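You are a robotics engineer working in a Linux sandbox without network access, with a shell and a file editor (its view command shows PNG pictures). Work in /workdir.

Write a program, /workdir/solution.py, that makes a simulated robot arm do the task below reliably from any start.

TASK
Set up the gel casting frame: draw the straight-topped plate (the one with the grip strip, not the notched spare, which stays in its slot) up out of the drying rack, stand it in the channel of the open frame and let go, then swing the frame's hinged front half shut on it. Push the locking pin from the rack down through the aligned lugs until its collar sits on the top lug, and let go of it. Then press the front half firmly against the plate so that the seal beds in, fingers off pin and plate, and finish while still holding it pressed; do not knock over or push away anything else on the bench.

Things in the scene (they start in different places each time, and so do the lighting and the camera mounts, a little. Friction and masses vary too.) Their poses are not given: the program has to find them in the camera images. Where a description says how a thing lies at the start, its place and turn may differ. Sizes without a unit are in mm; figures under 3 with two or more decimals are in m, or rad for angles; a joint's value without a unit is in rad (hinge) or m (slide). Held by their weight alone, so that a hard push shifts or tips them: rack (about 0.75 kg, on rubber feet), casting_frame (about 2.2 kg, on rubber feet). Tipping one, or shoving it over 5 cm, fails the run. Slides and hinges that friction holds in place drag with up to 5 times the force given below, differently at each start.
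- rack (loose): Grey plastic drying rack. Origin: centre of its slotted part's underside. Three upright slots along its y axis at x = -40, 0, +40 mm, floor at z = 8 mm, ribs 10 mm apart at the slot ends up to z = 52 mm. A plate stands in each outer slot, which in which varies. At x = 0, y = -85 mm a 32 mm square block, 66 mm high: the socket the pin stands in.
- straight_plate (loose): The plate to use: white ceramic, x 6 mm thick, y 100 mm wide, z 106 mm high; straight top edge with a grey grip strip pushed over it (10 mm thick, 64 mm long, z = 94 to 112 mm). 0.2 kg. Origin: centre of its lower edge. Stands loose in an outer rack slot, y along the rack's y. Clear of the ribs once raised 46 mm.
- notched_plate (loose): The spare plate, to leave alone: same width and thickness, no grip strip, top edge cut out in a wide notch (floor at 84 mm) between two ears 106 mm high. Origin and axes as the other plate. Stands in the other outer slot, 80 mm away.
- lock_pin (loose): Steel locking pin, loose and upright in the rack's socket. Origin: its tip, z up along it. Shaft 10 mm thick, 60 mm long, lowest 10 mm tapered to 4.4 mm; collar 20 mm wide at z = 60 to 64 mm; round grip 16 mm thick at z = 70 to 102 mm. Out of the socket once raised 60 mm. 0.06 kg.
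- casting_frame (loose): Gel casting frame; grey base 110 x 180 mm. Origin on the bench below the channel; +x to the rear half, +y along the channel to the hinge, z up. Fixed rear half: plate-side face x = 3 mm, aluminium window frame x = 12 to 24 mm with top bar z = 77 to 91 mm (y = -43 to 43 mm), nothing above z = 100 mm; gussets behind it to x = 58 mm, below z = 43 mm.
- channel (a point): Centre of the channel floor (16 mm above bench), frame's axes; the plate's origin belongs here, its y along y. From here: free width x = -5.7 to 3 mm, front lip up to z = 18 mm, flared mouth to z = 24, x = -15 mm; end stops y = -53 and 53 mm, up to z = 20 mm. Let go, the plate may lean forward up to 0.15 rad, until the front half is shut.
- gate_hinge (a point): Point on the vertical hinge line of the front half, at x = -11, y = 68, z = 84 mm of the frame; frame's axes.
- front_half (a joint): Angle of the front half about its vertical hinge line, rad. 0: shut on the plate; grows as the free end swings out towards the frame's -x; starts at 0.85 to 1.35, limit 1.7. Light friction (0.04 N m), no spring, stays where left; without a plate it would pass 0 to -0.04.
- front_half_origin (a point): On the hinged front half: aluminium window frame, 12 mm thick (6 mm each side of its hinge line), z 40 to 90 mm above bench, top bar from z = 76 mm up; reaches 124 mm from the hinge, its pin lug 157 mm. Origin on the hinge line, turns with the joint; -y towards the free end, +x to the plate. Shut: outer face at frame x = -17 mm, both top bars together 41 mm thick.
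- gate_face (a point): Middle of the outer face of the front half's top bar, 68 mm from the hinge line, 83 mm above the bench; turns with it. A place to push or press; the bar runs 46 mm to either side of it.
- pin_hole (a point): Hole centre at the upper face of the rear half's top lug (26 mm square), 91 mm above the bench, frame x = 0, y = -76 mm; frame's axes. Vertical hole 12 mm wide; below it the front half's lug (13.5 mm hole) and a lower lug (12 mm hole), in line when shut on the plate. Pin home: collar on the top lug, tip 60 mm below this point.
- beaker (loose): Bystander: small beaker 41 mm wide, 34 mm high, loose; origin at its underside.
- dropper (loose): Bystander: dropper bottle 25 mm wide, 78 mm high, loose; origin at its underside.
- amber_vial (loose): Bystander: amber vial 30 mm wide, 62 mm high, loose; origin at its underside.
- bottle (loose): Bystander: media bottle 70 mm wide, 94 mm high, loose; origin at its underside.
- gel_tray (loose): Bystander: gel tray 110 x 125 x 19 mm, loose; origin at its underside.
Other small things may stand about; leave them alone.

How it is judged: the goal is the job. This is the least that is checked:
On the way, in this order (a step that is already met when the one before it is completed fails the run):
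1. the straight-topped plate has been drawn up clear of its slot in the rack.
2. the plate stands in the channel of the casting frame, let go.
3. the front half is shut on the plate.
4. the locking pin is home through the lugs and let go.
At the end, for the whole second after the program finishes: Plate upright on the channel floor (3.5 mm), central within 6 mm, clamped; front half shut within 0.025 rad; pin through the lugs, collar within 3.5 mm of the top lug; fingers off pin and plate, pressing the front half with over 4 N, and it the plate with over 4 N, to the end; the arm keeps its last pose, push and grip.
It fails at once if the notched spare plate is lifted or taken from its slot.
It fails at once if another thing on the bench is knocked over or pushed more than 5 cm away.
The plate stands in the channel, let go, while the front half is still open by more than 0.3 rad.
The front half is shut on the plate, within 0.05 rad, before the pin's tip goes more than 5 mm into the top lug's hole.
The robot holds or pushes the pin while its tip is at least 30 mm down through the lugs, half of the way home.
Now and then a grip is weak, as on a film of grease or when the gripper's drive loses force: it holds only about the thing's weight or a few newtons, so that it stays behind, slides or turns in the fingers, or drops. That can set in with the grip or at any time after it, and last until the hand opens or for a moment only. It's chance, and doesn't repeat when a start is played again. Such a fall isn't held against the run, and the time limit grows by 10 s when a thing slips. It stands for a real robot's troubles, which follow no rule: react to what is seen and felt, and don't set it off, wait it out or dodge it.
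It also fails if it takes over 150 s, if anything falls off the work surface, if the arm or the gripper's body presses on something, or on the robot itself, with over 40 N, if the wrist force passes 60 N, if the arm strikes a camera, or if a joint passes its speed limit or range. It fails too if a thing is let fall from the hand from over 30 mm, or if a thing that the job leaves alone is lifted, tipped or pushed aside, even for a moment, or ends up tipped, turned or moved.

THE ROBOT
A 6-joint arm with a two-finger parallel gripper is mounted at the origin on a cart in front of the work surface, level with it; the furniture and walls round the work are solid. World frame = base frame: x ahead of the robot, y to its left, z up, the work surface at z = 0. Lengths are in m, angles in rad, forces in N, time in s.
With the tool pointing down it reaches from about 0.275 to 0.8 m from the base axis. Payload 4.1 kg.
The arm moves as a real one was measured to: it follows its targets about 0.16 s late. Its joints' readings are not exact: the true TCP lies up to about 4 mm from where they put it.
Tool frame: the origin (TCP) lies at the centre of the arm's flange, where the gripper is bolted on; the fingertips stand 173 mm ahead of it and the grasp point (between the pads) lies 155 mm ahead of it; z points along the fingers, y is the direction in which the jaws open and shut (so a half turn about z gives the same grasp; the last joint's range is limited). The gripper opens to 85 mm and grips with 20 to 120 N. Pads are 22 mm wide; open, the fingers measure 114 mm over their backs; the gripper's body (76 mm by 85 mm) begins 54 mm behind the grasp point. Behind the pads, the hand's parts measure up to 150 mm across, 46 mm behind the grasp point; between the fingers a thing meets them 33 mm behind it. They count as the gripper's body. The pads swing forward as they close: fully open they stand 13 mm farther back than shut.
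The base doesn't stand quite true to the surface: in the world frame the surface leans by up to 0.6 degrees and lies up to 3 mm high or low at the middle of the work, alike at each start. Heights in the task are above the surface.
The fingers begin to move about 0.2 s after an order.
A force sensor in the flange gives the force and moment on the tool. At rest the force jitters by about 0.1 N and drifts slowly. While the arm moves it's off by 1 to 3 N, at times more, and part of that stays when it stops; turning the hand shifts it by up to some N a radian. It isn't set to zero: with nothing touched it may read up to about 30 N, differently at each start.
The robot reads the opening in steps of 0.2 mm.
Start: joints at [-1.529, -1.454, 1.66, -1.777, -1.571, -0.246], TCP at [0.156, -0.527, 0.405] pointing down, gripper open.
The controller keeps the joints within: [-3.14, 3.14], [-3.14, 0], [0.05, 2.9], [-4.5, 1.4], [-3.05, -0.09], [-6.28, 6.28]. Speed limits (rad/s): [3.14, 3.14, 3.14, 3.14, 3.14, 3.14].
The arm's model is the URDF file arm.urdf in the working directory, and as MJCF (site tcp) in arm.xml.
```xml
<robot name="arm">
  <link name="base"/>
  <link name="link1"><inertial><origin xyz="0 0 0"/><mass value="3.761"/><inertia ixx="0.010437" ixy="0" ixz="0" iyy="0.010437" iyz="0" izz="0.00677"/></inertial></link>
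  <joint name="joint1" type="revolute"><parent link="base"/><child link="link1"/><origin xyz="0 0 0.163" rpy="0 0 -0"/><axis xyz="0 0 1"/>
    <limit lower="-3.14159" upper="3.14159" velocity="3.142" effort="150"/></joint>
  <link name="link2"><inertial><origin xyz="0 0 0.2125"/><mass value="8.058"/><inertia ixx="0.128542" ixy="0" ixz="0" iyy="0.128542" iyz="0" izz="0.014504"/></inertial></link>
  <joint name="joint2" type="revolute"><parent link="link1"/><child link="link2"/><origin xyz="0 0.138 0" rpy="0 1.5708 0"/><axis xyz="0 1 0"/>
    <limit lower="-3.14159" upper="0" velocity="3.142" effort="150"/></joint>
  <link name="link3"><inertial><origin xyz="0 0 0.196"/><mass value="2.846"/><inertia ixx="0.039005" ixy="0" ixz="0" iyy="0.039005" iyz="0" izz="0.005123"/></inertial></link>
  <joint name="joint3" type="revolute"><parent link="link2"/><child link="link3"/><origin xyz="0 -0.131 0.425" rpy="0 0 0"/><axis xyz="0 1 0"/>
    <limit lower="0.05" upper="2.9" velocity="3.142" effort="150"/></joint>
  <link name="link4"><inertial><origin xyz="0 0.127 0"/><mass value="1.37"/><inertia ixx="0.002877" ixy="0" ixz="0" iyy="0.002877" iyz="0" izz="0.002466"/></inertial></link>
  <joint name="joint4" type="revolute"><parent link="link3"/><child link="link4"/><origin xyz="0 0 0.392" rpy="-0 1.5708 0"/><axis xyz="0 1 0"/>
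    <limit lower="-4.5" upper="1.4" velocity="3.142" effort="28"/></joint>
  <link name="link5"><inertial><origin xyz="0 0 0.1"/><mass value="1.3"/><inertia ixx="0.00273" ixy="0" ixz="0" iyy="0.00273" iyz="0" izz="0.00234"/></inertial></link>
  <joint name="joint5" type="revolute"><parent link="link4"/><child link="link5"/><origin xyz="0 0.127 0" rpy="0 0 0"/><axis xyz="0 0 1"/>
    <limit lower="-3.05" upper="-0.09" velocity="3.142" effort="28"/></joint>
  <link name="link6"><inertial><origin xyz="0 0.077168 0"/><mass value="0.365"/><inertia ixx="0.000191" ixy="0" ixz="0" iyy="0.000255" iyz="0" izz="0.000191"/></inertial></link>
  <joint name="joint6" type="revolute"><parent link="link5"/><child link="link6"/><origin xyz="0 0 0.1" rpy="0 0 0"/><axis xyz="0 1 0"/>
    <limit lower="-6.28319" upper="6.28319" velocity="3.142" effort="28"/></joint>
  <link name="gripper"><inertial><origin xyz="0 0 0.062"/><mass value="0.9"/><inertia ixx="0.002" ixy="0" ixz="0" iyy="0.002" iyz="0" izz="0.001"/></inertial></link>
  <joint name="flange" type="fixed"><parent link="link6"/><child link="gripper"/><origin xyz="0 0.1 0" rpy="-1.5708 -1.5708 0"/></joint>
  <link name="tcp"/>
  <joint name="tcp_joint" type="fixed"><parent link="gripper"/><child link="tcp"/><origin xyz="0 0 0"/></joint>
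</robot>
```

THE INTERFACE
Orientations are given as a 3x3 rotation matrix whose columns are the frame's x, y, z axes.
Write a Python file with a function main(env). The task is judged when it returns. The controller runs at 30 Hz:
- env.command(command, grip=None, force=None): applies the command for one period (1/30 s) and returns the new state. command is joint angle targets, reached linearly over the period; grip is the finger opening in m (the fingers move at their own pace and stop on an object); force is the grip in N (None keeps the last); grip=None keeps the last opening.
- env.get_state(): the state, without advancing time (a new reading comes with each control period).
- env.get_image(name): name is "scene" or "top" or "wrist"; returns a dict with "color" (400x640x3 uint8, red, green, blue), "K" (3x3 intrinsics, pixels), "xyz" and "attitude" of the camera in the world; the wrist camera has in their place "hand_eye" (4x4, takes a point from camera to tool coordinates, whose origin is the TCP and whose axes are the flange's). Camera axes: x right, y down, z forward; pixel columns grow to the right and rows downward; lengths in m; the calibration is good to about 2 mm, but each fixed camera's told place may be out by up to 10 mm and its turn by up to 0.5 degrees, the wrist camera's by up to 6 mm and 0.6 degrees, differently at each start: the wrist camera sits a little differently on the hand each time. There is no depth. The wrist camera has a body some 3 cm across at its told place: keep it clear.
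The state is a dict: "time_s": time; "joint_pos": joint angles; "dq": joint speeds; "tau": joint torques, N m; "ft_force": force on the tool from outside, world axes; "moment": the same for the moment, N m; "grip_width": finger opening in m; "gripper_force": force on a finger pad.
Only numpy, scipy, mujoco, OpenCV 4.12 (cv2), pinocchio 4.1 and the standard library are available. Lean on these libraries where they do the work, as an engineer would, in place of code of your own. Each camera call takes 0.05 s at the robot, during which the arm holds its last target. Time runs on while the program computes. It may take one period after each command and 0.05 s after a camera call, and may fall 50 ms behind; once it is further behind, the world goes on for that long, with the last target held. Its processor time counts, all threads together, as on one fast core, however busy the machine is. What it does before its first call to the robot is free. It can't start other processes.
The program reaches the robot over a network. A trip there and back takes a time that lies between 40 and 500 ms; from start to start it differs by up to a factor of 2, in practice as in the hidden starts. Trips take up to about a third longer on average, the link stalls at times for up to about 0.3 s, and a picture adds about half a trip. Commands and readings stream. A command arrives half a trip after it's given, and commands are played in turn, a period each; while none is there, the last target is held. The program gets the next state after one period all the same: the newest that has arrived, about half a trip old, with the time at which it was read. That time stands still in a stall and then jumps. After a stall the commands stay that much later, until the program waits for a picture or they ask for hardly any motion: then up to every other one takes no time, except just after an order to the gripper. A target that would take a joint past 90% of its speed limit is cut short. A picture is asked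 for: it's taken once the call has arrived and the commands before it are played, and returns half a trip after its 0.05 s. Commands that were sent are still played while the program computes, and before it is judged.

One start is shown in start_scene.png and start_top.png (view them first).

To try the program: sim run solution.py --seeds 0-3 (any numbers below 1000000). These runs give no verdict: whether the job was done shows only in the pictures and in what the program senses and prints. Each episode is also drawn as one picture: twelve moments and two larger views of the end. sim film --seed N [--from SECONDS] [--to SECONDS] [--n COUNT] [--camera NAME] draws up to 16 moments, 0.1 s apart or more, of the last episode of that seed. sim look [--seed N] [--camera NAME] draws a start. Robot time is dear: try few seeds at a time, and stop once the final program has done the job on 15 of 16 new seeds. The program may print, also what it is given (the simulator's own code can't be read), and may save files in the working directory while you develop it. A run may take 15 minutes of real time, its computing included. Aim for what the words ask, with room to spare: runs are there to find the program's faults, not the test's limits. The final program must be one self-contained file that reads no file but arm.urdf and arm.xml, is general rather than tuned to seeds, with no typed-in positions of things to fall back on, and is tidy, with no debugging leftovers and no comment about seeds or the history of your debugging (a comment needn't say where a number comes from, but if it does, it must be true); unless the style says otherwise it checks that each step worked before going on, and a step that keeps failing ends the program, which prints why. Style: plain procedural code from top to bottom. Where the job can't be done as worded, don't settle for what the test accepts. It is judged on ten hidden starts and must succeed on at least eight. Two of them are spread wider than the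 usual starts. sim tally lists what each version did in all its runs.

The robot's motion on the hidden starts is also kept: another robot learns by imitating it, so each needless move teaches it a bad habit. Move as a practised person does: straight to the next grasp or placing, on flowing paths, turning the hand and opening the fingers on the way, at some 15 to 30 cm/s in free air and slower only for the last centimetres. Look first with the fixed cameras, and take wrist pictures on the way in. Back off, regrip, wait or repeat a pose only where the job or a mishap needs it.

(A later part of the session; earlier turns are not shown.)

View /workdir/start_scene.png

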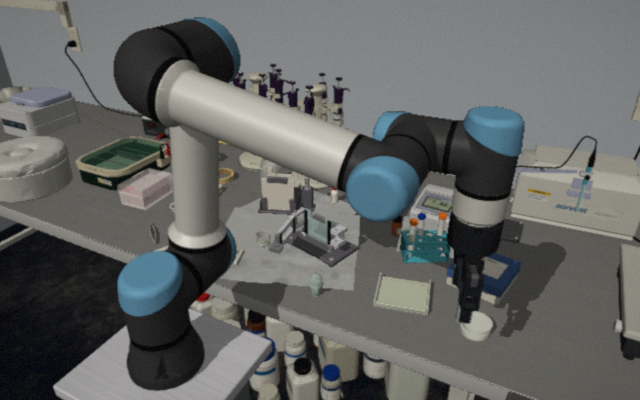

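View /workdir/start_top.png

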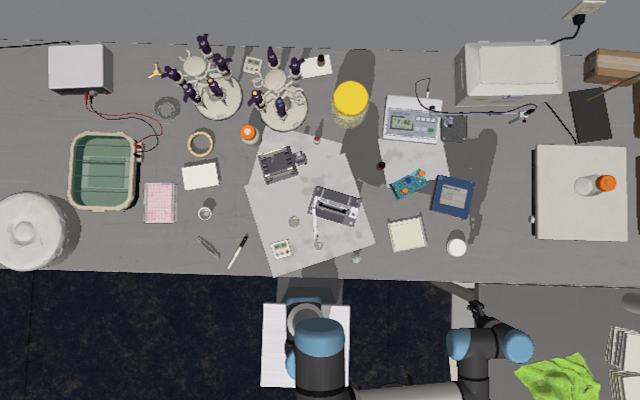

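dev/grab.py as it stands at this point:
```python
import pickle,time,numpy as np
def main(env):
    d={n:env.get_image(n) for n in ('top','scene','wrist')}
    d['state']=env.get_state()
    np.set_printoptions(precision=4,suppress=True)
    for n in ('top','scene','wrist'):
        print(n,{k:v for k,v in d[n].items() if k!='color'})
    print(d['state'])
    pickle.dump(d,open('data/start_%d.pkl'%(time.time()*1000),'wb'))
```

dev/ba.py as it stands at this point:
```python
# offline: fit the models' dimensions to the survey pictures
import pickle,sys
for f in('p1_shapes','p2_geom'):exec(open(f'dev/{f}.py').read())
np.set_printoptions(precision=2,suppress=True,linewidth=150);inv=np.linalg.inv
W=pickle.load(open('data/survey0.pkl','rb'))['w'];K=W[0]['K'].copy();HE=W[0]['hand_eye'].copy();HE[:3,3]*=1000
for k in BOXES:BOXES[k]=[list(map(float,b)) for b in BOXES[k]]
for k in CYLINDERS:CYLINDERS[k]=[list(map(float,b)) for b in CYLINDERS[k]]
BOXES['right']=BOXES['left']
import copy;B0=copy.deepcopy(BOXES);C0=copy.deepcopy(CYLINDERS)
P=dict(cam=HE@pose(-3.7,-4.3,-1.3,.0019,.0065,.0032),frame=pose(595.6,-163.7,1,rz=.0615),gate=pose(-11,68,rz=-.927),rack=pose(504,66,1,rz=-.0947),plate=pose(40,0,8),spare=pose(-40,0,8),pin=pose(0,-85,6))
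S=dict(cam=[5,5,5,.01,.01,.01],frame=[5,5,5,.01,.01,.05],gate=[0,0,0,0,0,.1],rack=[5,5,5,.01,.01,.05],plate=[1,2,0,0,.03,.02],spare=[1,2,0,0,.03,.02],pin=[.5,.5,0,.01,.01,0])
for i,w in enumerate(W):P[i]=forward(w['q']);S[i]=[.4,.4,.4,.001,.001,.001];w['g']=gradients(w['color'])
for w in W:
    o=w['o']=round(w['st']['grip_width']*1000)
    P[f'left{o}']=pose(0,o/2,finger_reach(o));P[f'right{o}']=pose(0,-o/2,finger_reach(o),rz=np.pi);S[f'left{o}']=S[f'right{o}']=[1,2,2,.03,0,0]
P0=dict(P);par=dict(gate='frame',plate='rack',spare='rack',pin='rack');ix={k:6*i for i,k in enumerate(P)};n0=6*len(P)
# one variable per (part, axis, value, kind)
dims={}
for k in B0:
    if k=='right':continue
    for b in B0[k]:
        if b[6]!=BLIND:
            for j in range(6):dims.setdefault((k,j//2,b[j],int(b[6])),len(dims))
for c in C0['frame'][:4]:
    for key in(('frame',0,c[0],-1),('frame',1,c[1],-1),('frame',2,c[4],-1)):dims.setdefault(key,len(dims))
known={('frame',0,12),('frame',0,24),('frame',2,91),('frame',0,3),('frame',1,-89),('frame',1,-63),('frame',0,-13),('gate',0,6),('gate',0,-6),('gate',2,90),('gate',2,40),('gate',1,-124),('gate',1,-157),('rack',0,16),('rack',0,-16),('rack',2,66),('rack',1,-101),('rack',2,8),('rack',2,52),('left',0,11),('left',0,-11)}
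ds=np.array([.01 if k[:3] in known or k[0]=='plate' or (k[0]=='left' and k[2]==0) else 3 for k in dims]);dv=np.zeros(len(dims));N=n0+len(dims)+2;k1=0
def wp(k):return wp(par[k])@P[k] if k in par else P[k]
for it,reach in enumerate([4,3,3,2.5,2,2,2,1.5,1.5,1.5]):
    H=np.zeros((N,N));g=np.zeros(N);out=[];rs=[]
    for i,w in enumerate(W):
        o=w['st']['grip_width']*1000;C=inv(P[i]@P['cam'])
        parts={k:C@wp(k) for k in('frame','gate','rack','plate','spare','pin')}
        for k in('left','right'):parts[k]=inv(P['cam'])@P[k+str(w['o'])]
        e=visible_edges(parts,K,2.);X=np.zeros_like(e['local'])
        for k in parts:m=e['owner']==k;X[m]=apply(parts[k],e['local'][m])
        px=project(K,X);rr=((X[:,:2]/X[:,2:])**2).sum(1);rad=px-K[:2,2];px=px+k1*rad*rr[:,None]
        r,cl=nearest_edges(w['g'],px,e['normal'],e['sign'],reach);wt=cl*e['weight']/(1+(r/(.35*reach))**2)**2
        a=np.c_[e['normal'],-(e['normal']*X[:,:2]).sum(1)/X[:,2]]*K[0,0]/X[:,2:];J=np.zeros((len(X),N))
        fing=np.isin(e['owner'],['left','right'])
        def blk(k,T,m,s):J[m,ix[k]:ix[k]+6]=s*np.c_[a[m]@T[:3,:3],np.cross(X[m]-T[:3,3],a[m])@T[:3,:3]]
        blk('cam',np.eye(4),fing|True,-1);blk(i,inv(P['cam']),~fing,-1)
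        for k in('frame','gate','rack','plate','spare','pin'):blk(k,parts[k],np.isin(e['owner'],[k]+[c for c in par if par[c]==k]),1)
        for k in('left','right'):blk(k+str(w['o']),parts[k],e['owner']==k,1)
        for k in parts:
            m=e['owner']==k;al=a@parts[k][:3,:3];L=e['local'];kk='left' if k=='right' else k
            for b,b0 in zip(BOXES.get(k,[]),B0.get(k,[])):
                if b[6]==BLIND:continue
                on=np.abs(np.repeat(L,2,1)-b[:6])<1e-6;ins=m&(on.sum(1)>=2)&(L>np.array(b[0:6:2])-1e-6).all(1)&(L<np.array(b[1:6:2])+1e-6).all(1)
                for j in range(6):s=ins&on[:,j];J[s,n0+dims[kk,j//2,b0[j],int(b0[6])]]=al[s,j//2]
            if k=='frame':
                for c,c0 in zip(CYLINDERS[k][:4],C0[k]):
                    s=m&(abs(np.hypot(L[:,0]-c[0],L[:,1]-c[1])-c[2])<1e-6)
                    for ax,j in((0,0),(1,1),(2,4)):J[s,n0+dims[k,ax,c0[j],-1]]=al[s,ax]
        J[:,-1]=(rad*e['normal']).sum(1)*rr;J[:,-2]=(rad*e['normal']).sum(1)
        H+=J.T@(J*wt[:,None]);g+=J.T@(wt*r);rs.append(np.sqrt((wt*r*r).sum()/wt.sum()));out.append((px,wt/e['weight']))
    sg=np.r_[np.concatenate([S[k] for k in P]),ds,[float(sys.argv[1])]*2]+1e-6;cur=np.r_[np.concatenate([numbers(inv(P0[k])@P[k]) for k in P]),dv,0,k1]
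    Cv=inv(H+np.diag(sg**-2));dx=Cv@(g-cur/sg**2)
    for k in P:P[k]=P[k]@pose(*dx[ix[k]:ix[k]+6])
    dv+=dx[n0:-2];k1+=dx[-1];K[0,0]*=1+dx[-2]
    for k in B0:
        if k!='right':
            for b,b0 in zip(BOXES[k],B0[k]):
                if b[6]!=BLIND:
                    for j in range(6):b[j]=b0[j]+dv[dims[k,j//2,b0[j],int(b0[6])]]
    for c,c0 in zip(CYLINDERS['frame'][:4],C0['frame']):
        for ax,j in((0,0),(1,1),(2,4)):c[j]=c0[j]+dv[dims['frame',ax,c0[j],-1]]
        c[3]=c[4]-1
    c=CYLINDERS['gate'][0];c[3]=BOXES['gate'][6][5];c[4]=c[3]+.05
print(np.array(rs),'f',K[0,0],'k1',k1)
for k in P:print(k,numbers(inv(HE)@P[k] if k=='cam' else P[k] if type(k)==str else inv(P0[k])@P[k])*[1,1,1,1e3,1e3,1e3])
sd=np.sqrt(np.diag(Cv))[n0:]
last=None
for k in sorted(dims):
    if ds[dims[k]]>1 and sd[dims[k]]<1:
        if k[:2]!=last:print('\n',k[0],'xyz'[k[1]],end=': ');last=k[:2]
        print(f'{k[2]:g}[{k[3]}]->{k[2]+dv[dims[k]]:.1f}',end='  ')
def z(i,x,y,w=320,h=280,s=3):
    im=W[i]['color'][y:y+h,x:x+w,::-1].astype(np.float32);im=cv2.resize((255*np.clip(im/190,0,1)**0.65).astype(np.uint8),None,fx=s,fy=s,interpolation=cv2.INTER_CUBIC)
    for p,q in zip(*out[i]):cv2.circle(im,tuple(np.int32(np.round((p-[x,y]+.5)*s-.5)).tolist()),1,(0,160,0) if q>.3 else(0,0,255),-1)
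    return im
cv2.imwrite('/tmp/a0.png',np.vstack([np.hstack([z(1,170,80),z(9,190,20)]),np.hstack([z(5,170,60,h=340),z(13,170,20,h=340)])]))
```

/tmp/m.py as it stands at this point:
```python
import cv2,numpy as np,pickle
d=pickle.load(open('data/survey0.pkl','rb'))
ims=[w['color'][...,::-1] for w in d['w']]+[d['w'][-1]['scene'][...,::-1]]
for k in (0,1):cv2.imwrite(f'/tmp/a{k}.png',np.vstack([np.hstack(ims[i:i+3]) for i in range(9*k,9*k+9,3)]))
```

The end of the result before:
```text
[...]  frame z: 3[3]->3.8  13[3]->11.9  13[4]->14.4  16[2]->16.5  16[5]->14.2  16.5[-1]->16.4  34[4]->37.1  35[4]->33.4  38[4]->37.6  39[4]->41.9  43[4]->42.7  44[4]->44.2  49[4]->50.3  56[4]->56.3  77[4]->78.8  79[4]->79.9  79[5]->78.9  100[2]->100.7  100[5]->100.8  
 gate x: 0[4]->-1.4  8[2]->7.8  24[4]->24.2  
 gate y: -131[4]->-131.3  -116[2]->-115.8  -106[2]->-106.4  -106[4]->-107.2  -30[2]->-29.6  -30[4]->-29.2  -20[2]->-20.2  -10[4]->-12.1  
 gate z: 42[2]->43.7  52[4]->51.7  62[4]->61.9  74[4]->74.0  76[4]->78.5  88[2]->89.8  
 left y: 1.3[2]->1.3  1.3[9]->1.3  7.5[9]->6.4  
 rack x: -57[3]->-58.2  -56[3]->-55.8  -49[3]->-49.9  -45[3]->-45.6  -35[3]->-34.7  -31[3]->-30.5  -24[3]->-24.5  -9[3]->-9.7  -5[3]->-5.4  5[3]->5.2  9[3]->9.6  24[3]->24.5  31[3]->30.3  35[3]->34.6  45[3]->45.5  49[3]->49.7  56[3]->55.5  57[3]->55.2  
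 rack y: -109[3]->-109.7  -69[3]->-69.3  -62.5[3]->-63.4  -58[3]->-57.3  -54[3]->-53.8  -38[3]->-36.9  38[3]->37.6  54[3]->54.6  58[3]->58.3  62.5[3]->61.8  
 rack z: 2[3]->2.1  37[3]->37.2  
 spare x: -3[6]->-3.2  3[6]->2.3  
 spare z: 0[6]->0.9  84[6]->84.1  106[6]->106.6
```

```bash
cd /workdir; sed -i '/print/d;/for n in (.top.,.scene.,.wrist.):$/d' dev/grab.py; sim run dev/grab.py --seeds 3-6 | grep seed; cat > /tmp/m.py <<E
import cv2,numpy as np,pickle,glob
D=[pickle.load(open(f,'rb')) for f in sorted(glob.glob('data/start_*'))]
z=lambda im:cv2.resize(im[...,::-1],None,fx=2,fy=2,interpolation=cv2.INTER_CUBIC)
ims=[x for d in D for x in(z(d['top']['color'][100:290,215:435]),z(d['scene']['color'][130:320,200:420]))]
cv2.imwrite('/tmp/a.png',np.vstack([np.hstack(ims[i:i+4]) for i in range(0,12,4)]))
E
python /tmp/m.py
```

View /tmp/a.png

```text
seed 3: ran (2.76 s)
seed 4: ran (3.71 s)
seed 5: ran (3.56 s)
seed 6: ran (3.2 s)
```

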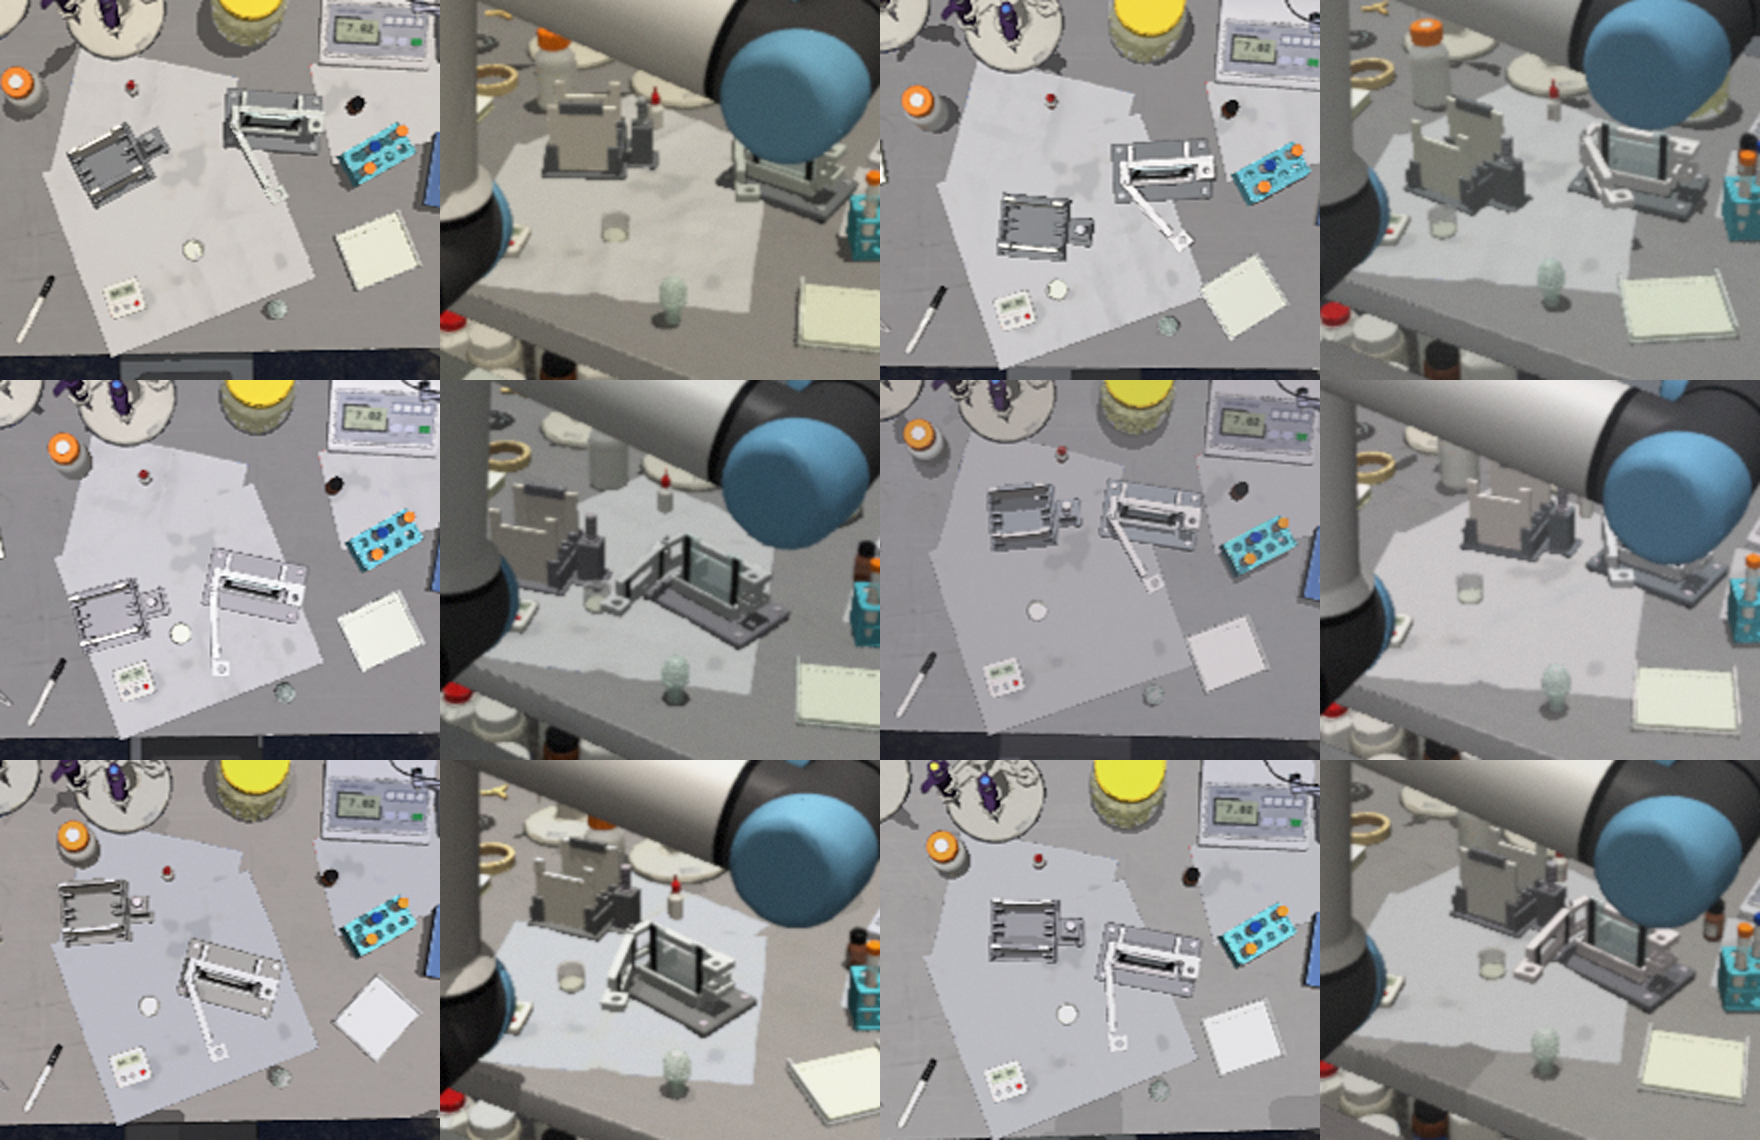

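```bash
cd /workdir; export OMP_NUM_THREADS=1 OPENBLAS_NUM_THREADS=1; for s in $(seq 18 47); do sim look --seed $s --camera top >/dev/null; done
cat > dev/p3_top.py <<'E'

# ---------------------------------------------------------------- what is known of the scene

# Each thing has a pose in its parent's frame; COVARIANCE spans small changes to all of them.
THINGS = ("camera", "left", "right", "bench", "rack", "frame", "gate", "plate", "spare", "pin")
INDEX = {name: np.arange(6) + 6 * i for i, name in enumerate(THINGS)}
COVARIANCE = np.zeros((6 * len(THINGS), 6 * len(THINGS)))
POSE, PARENT = {}, {"hand": None}

SLOT_X, SLOT_Z = 40, 8              # in the rack
SOCKET = pose(0, -85, 6)
CHANNEL = pose(0, 0, 16)            # in the frame
HINGE = pose(-11, 68, 0)
PIN_HOME = pose(0, -76, 31)


class Failure(Exception):
    """A step cannot be done; the message says why."""


def place(name, parent, T, sigma):
    """Set a thing's pose in its parent afresh, with the given uncertainty."""
    POSE[name], PARENT[name] = T, parent
    COVARIANCE[INDEX[name], :] = COVARIANCE[:, INDEX[name]] = 0
    loosen(name, sigma)


def loosen(name, sigma):
    COVARIANCE[INDEX[name], INDEX[name]] += np.square(sigma)


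def lineage(name):
    return [name] + lineage(PARENT[name]) if name else []


def where(name, seen_from=None):
    """Pose of a thing in the world, or in another thing's frame."""
    T = np.eye(4)
    for link in lineage(name):
        T = POSE[link] @ T
    return np.linalg.inv(where(seen_from)) @ T if seen_from else T


def gate_angle():
    return -numbers(POSE["gate"])[5]


def stock_rack(side):
    """Expect the plate in the outer slot on that side (+1 or -1), the spare in the other."""
    place("plate", "rack", pose(side * SLOT_X, 0, SLOT_Z), (0.7, 1.5, 0, 0, 0.015, 0.01))
    place("spare", "rack", pose(-side * SLOT_X, 0, SLOT_Z), (0.7, 1.5, 0, 0, 0.015, 0.01))
    place("pin", "rack", SOCKET, (0.4, 0.4, 0, 0.008, 0.008, 0))


# ---------------------------------------------------------------- rough search from above

TONES = np.float32([0.66, 0, 0.05, 0.5, 1, 0.85, 1, 0.9, 0.4, 0.3])    # by surface kind
MAP_STEP, MAP_HEIGHT = 3.0, 60.0
MAP_X, MAP_Y = np.arange(180, 940, MAP_STEP), np.arange(-560, 560, MAP_STEP)
PATCH = np.arange(-39, 40) * MAP_STEP


def map_points(xs, ys):
    return np.stack(np.broadcast_arrays(xs[None], ys[:, None], MAP_HEIGHT), -1)


def detail(grey):
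    """Fine light and dark structure, with strong contrasts capped."""
    return np.tanh((cv2.GaussianBlur(grey, None, 0.7) - cv2.GaussianBlur(grey, None, 2.0)) / 0.06)


def sketch(names, centre, eye):
    """How the parts should look from the eye, on a patch of the map about the centre."""
    fine = (PATCH[:, None] + (-MAP_STEP / 4, MAP_STEP / 4)).ravel()
    rays = map_points(centre[0] + fine, centre[1] + fine).reshape(-1, 3) - eye
    _, kind, face = cast({name: pose(*-eye) @ where(name) for name in names}, rays)
    tone = TONES[kind] * np.where((face == 2) | (kind == NOTHING), 1, 0.55)
    patch = np.float32(tone).reshape(len(PATCH), 2, len(PATCH), 2).mean((1, 3))
    return detail(cv2.GaussianBlur(patch, None, 0.5))


def match(chart, patch, turns):
    """Best correlation, and the turn that gives it, for each place of the patch on the chart."""
    middle = (len(PATCH) // 2,) * 2
    scores = np.array([
        cv2.matchTemplate(chart, cv2.warpAffine(
            patch, cv2.getRotationMatrix2D(middle, -np.degrees(turn), 1), patch.shape,
            flags=cv2.INTER_CUBIC), cv2.TM_CCORR) for turn in turns])
    return scores.max(0) / (patch ** 2).sum(), turns[scores.argmax(0)]


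def survey(picture):
    """Find the rack and the frame in the top camera's picture, to a centimetre or two."""
    eye = 1000 * picture["xyz"]
    pixels = project(picture["K"], (map_points(MAP_X, MAP_Y) - eye) @ picture["attitude"])
    grey = sample(np.float32(picture["color"]).mean(2), pixels)
    chart = detail(grey / np.percentile(grey, 99.5))
    place("bench", None, pose(), np.zeros(6))
    place("gate", "frame", HINGE, (0, 0, 0, 0, 0, 0.05))
    stock_rack(1)

    cuts = {}
    for names in (("rack", "plate", "spare", "pin"), ("frame",)):
        name = names[0]
        place(name, "bench", pose(), (4, 4, 0.3, 0.002, 0.002, 0.04))
        score, turn = match(chart, sketch(names, (0, 0), eye * (0, 0, 1)),
                            np.radians(np.arange(-90, 91, 6.0)))
        peaks = np.argwhere(score == maximum_filter(score, 7))
        found = []
        for row, col in peaks[np.argsort(-score[tuple(peaks.T)])[:3]]:
            centre = MAP_X[col] - PATCH[0], MAP_Y[row] - PATCH[0]
            POSE[name] = pose(*centre, rz=turn[row, col])
            near = np.pad(chart, 8)[row:row + len(PATCH) + 16, col:col + len(PATCH) + 16]
            fit, extra = match(near, sketch(names, centre, eye), np.radians(np.arange(-6.5, 7)))
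            i, j = np.unravel_index(fit.argmax(), fit.shape)
            T = pose(*(centre + MAP_STEP * np.array([j - 8, i - 8])), rz=turn[row, col] + extra[i, j])
            found.append((fit[i, j], T, near[i:i + len(PATCH), j:j + len(PATCH)]))
        likeness, POSE[name], cuts[name] = max(found, key=lambda item: item[0])
        if likeness < 0.25:
            raise Failure(f"the top camera does not show the {name}")

    fits = {}
    for side in (-1, 1):
        stock_rack(side)
        patch = sketch(("rack", "plate", "spare"), POSE["rack"][:2, 3], eye)
        fits[side] = (patch * cuts["rack"]).sum() / np.linalg.norm(patch)
    stock_rack(max(fits, key=fits.get))

    # The front half shows as a bright bar running out from the hinge.
    angles = np.arange(0.5, 1.7, 0.015)
    bar = np.array([(0, -y, 90) for y in range(30, 122, 4)])
    rays = np.array([apply(POSE["frame"] @ HINGE @ pose(rz=-a), bar) for a in angles]) - eye
    spots = eye[:2] + rays[..., :2] * (MAP_HEIGHT - eye[2]) / rays[..., 2:]
    brightness = sample(chart, (spots - (MAP_X[0], MAP_Y[0])) / MAP_STEP).sum(1)
    POSE["gate"] = HINGE @ pose(rz=-angles[gaussian_filter1d(brightness, 2).argmax()])

    # The bench's frame, between the two, carries the errors that they share.
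    bench = pose(*(POSE["rack"][:2, 3] + POSE["frame"][:2, 3]) / 2)
    place("bench", None, bench, (12, 12, 3, 0.008, 0.008, 0.005))
    for name in ("rack", "frame"):
        POSE[name] = np.linalg.inv(bench) @ POSE[name]
E
cat > dev/ttop.py <<'E'
import pickle,glob,time
for f in('p1_shapes','p2_geom','p3_top'):exec(open(f'dev/{f}.py').read().replace("        if likeness <","        print(np.sort(score[tuple(peaks.T)])[::-1][:3],np.array([f[0] for f in found]),end=' ')\n        if likeness <"))
np.set_printoptions(precision=2,suppress=True)
c=pickle.load(open('data/survey0.pkl','rb'))['top'];ims=[]
for i in [1,2,3]+list(range(6,51)):
    im=cv2.imread(f'pics/look_{i}.png');c['color']=im[...,::-1];t=time.process_time();survey(c);print(i,round(time.process_time()-t,2),numbers(where('rack'))[[0,1,5]],numbers(where('frame'))[[0,1,5]],round(gate_angle(),2))
    z=cv2.resize(im[115:285,215:405],None,fx=1.3,fy=1.3)
    for n,p,col in(('plate',(0,0,112),(0,0,255)),('pin',(0,0,102),(0,200,0)),('frame',(0,-76,91),(255,0,0)),('gate',(11,-144,74),(255,0,255)),('gate',(0,0,91),(255,0,255))):
        u=project(c['K'],(apply(where(n),np.array(p))-1000*c['xyz'])@c['attitude']);cv2.circle(z,tuple(np.int32((u-(215,115)+.5)*1.3).tolist()),2,col,-1)
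    ims.append(z)
cv2.imwrite('/tmp/a.png',np.vstack([np.hstack(ims[i:i+8]) for i in range(0,48,8)]))
E
python dev/ttop.py
```

View /tmp/a.png

```text
[0.83 0.44 0.41] [0.99 0.98 0.34] [0.59 0.36 0.32] [0.82 0.82 0.82] 1 0.17 [507.   67.   -0.1] [ 597.   -161.      0.08] 0.94
[0.51 0.45 0.41] [0.63 0.26 0.27] [0.49 0.26 0.26] [0.72 0.73 0.73] 2 0.16 [618.   148.     0.48] [ 690.  -143.    -0.1] 0.98
[0.4  0.36 0.33] [0.83 0.25 0.18] [0.35 0.23 0.22] [0.73 0.18 0.18] 3 0.16 [576.   154.    -0.03] [ 705.   -113.     -0.24] 1.1
[0.37 0.3  0.29] [0.6  0.19 0.18] [0.5  0.3  0.26] [0.56 0.56 0.56] 6 0.17 [492.   148.     0.27] [ 534.  -107.    -0.2] 1.33
[0.4  0.37 0.37] [0.61 0.39 0.2 ] [0.53 0.35 0.34] [0.78 0.77 0.78] 7 0.17 [612.    85.    -0.04] [ 546.   -134.     -0.18] 1.33
[0.44 0.38 0.36] [0.61 0.19 0.25] [0.5  0.36 0.27] [0.67 0.67 0.35] 8 0.17 [642.  178.    0.1] [513.   -62.    -0.25] 0.98
[0.44 0.43 0.38] [0.2  0.72 0.24] [0.43 0.25 0.23] [0.65 0.65 0.65] 9 0.17 [672.   91.    0.1] [ 666.   -140.     -0.15] 0.92
[0.43 0.37 0.34] [0.58 0.34 0.23] [0.6  0.38 0.36] [0.74 0.73 0.75] 10 0.18 [573.   241.     0.03] [576.   -32.     0.13] 0.95
[0.39 0.38 0.33] [0.5  0.2  0.24] [0.33 0.23 0.23] [0.65 0.23 0.15] 11 0.17 [507.   172.     0.39] [633.  -95.   -0.1] 0.91
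[0.4  0.39 0.38] [0.19 0.36 0.35] [0.52 0.38 0.37] [0.6  0.6  0.59] 12 0.17 [ 516.   -140.      0.17] [ 507.   -164.      0.15] 1.24
[0.42 0.32 0.31] [0.61 0.34 0.34] [0.58 0.43 0.36] [0.75 0.73 0.75] 13 0.18 [549.   211.     0.03] [552.   -59.     0.15] 1.27
[0.48 0.39 0.38] [0.75 0.22 0.23] [0.4  0.27 0.26] [0.78 0.38 0.19] 14 0.17 [552.   205.    -0.11] [ 660.   -110.     -0.24] 0.94
[0.4  0.38 0.37] [0.19 0.3  0.32] [0.39 0.27 0.24] [0.77 0.26 0.26] 15 0.18 [723.   -23.    -0.43] [702.   -26.    -0.25] 1.34
[0.41 0.39 0.35] [0.51 0.26 0.36] [0.71 0.46 0.38] [0.81 0.81 0.81] 16 0.17 [642.   220.     0.08] [540.   -71.    -0.29] 1.24
[0.38 0.38 0.34] [0.2  0.53 0.57] [0.54 0.32 0.29] [0.7 0.7 0.7] 17 0.16 [594.   220.     0.43] [ 561.  -116.     0.1] 1.3
[0.41 0.38 0.36] [0.44 0.18 0.22] [0.36 0.26 0.25] [0.61 0.16 0.24] 18 0.17 [624.   187.    -0.06] [681.   -59.    -0.11] 1.31
[0.41 0.41 0.38] [0.3  0.21 0.3 ] [0.56 0.4  0.32] [0.74 0.73 0.74] 19 0.17 [ 534.   -155.     -0.95] [ 552.   -170.      0.13] 1.01
[0.49 0.45 0.4 ] [0.64 0.23 0.64] [0.49 0.31 0.28] [0.74 0.73 0.75] 20 0.16 [540.   184.     0.15] [ 657.   -125.      0.01] 1.07
[0.39 0.38 0.37] [0.67 0.19 0.22] [0.36 0.22 0.21] [0.7  0.18 0.2 ] 21 0.16 [594.   151.    -0.06] [675.   -95.    -0.01] 1.15
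[0.45 0.38 0.36] [0.68 0.21 0.21] [0.38 0.24 0.21] [0.73 0.22 0.72] 22 0.16 [531.   220.    -0.04] [699.   -74.    -0.01] 0.89
[0.61 0.43 0.36] [0.91 0.95 0.3 ] [0.7  0.49 0.42] [0.8  0.8  0.48] 23 0.16 [639.   145.     0.24] [ 564.   -116.      0.22] 1.15
[0.48 0.44 0.38] [0.77 0.26 0.31] [0.49 0.27 0.25] [0.71 0.71 0.71] 24 0.16 [582.    88.    -0.08] [ 657.   -149.     -0.27] 1.16
[0.39 0.39 0.35] [0.19 0.62 0.2 ] [0.42 0.24 0.24] [0.74 0.24 0.74] 25 0.17 [516.    88.     0.27] [ 636.   -110.      0.11] 0.95
[0.67 0.41 0.38] [0.88 0.83 0.39] [0.52 0.32 0.3 ] [0.77 0.77 0.37] 26 0.17 [543.   121.    -0.06] [ 615.   -128.     -0.22] 1.15
[0.55 0.52 0.45] [0.7  0.25 0.25] [0.38 0.25 0.24] [0.62 0.18 0.4 ] 27 0.17 [495.  124.    0.2] [708.   -32.    -0.25] 1.09
[0.52 0.44 0.35] [0.72 0.71 0.2 ] [0.38 0.24 0.22] [0.71 0.35 0.7 ] 28 0.17 [546.   250.     0.08] [681.   -74.     0.08] 0.91
[0.46 0.39 0.38] [0.62 0.61 0.18] [0.33 0.25 0.25] [0.67 0.2  0.21] 29 0.17 [585.   103.     0.32] [ 690.   -125.     -0.22] 1.31
[0.46 0.45 0.42] [0.27 0.48 0.19] [0.43 0.26 0.25] [0.66 0.24 0.67] 30 0.17 [684.   211.     0.06] [ 693.   -119.     -0.24] 1.27
[0.48 0.47 0.45] [0.26 0.25 0.59] [0.45 0.27 0.27] [0.81 0.27 0.41] 31 0.16 [594.   244.    -0.08] [684.  -17.    0.2] 1.03
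[0.53 0.41 0.38] [0.75 0.2  0.22] [0.64 0.41 0.36] [0.78 0.78 0.78] 32 0.17 [492.   172.     0.06] [ 522.   -152.     -0.11] 1.01
[0.45 0.43 0.41] [0.3  0.87 0.36] [0.54 0.32 0.25] [0.81 0.81 0.81] 33 0.16 [630.   145.     0.24] [627.   -95.    -0.25] 1.15
[0.55 0.52 0.44] [0.56 0.34 0.31] [0.51 0.33 0.31] [0.71 0.71 0.33] 34 0.16 [651.    91.     0.15] [ 621.   -134.     -0.22] 1.1
[0.42 0.39 0.36] [0.19 0.69 0.67] [0.39 0.25 0.23] [0.71 0.19 0.24] 35 0.17 [615.  163.    0.1] [ 690.   -110.      0.04] 1.31
[0.41 0.38 0.37] [0.19 0.59 0.33] [0.59 0.33 0.31] [0.79 0.78 0.4 ] 36 0.18 [564.    79.     0.06] [ 573.   -161.     -0.03] 0.88
[0.44 0.41 0.36] [0.85 0.39 0.27] [0.7  0.46 0.39] [0.76 0.77 0.76] 37 0.17 [612.   178.     0.32] [543.   -71.     0.18] 1.01
[0.47 0.43 0.4 ] [0.77 0.78 0.19] [0.58 0.38 0.38] [0.74 0.73 0.73] 38 0.17 [612.   109.     0.46] [ 492.   -143.      0.15] 0.91
[0.43 0.38 0.37] [0.62 0.35 0.19] [0.56 0.34 0.32] [0.77 0.77 0.77] 39 0.17 [489.   214.     0.13] [ 582.   -125.      0.15] 1.18
[0.42 0.39 0.34] [0.84 0.19 0.21] [0.51 0.29 0.28] [0.72 0.72 0.72] 40 0.17 [600.    97.     0.31] [ 570.   -149.     -0.27] 1.19
[0.48 0.38 0.37] [0.7  0.19 0.19] [0.46 0.23 0.22] [0.74 0.21 0.73] 41 0.17 [471.   130.     0.27] [639.   -98.    -0.04] 1.19
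[0.41 0.39 0.35] [0.86 0.84 0.21] [0.48 0.27 0.26] [0.79 0.78 0.78] 42 0.17 [609.  178.    0.1] [ 621.   -140.     -0.17] 1.01
[0.4  0.39 0.38] [0.71 0.74 0.19] [0.39 0.21 0.21] [0.65 0.14 0.16] 43 0.16 [585.  100.   -0.1] [ 675.   -185.     -0.15] 1.07
[0.38 0.35 0.34] [0.56 0.53 0.34] [0.5  0.29 0.29] [0.75 0.74 0.75] 44 0.17 [474.   298.     0.38] [591.   -44.     0.01] 1.16
[0.42 0.41 0.39] [0.68 0.26 0.25] [0.49 0.3  0.28] [0.73 0.73 0.73] 45 0.17 [504.   229.     0.27] [600.   -14.     0.08] 1.03
[0.39 0.32 0.31] [0.65 0.22 0.13] [0.45 0.24 0.23] [0.66 0.66 0.22] 46 0.16 [540.   172.     0.43] [639.   -65.    -0.13] 1.36
[0.48 0.37 0.37] [0.97 0.18 0.19] [0.63 0.41 0.37] [0.73 0.74 0.72] 47 0.16 [564.  100.    0.5] [ 570.   -131.     -0.11] 1.28
[0.67 0.44 0.37] [0.61 0.62 0.21] [0.52 0.32 0.3 ] [0.75 0.73 0.74] 48 0.17 [609.   148.     0.39] [ 597.   -101.      0.01] 0.91
[0.42 0.41 0.36] [0.79 0.26 0.32] [0.37 0.25 0.25] [0.69 0.15 0.16] 49 0.16 [576.   133.     0.27] [ 684.   -170.      0.11] 1.31
[0.49 0.36 0.35] [0.58 0.53 0.23] [0.36 0.23 0.23] [0.68 0.23 0.14] 50 0.16 [642.   178.    -0.01] [ 666.   -125.      0.17] 0.89
```

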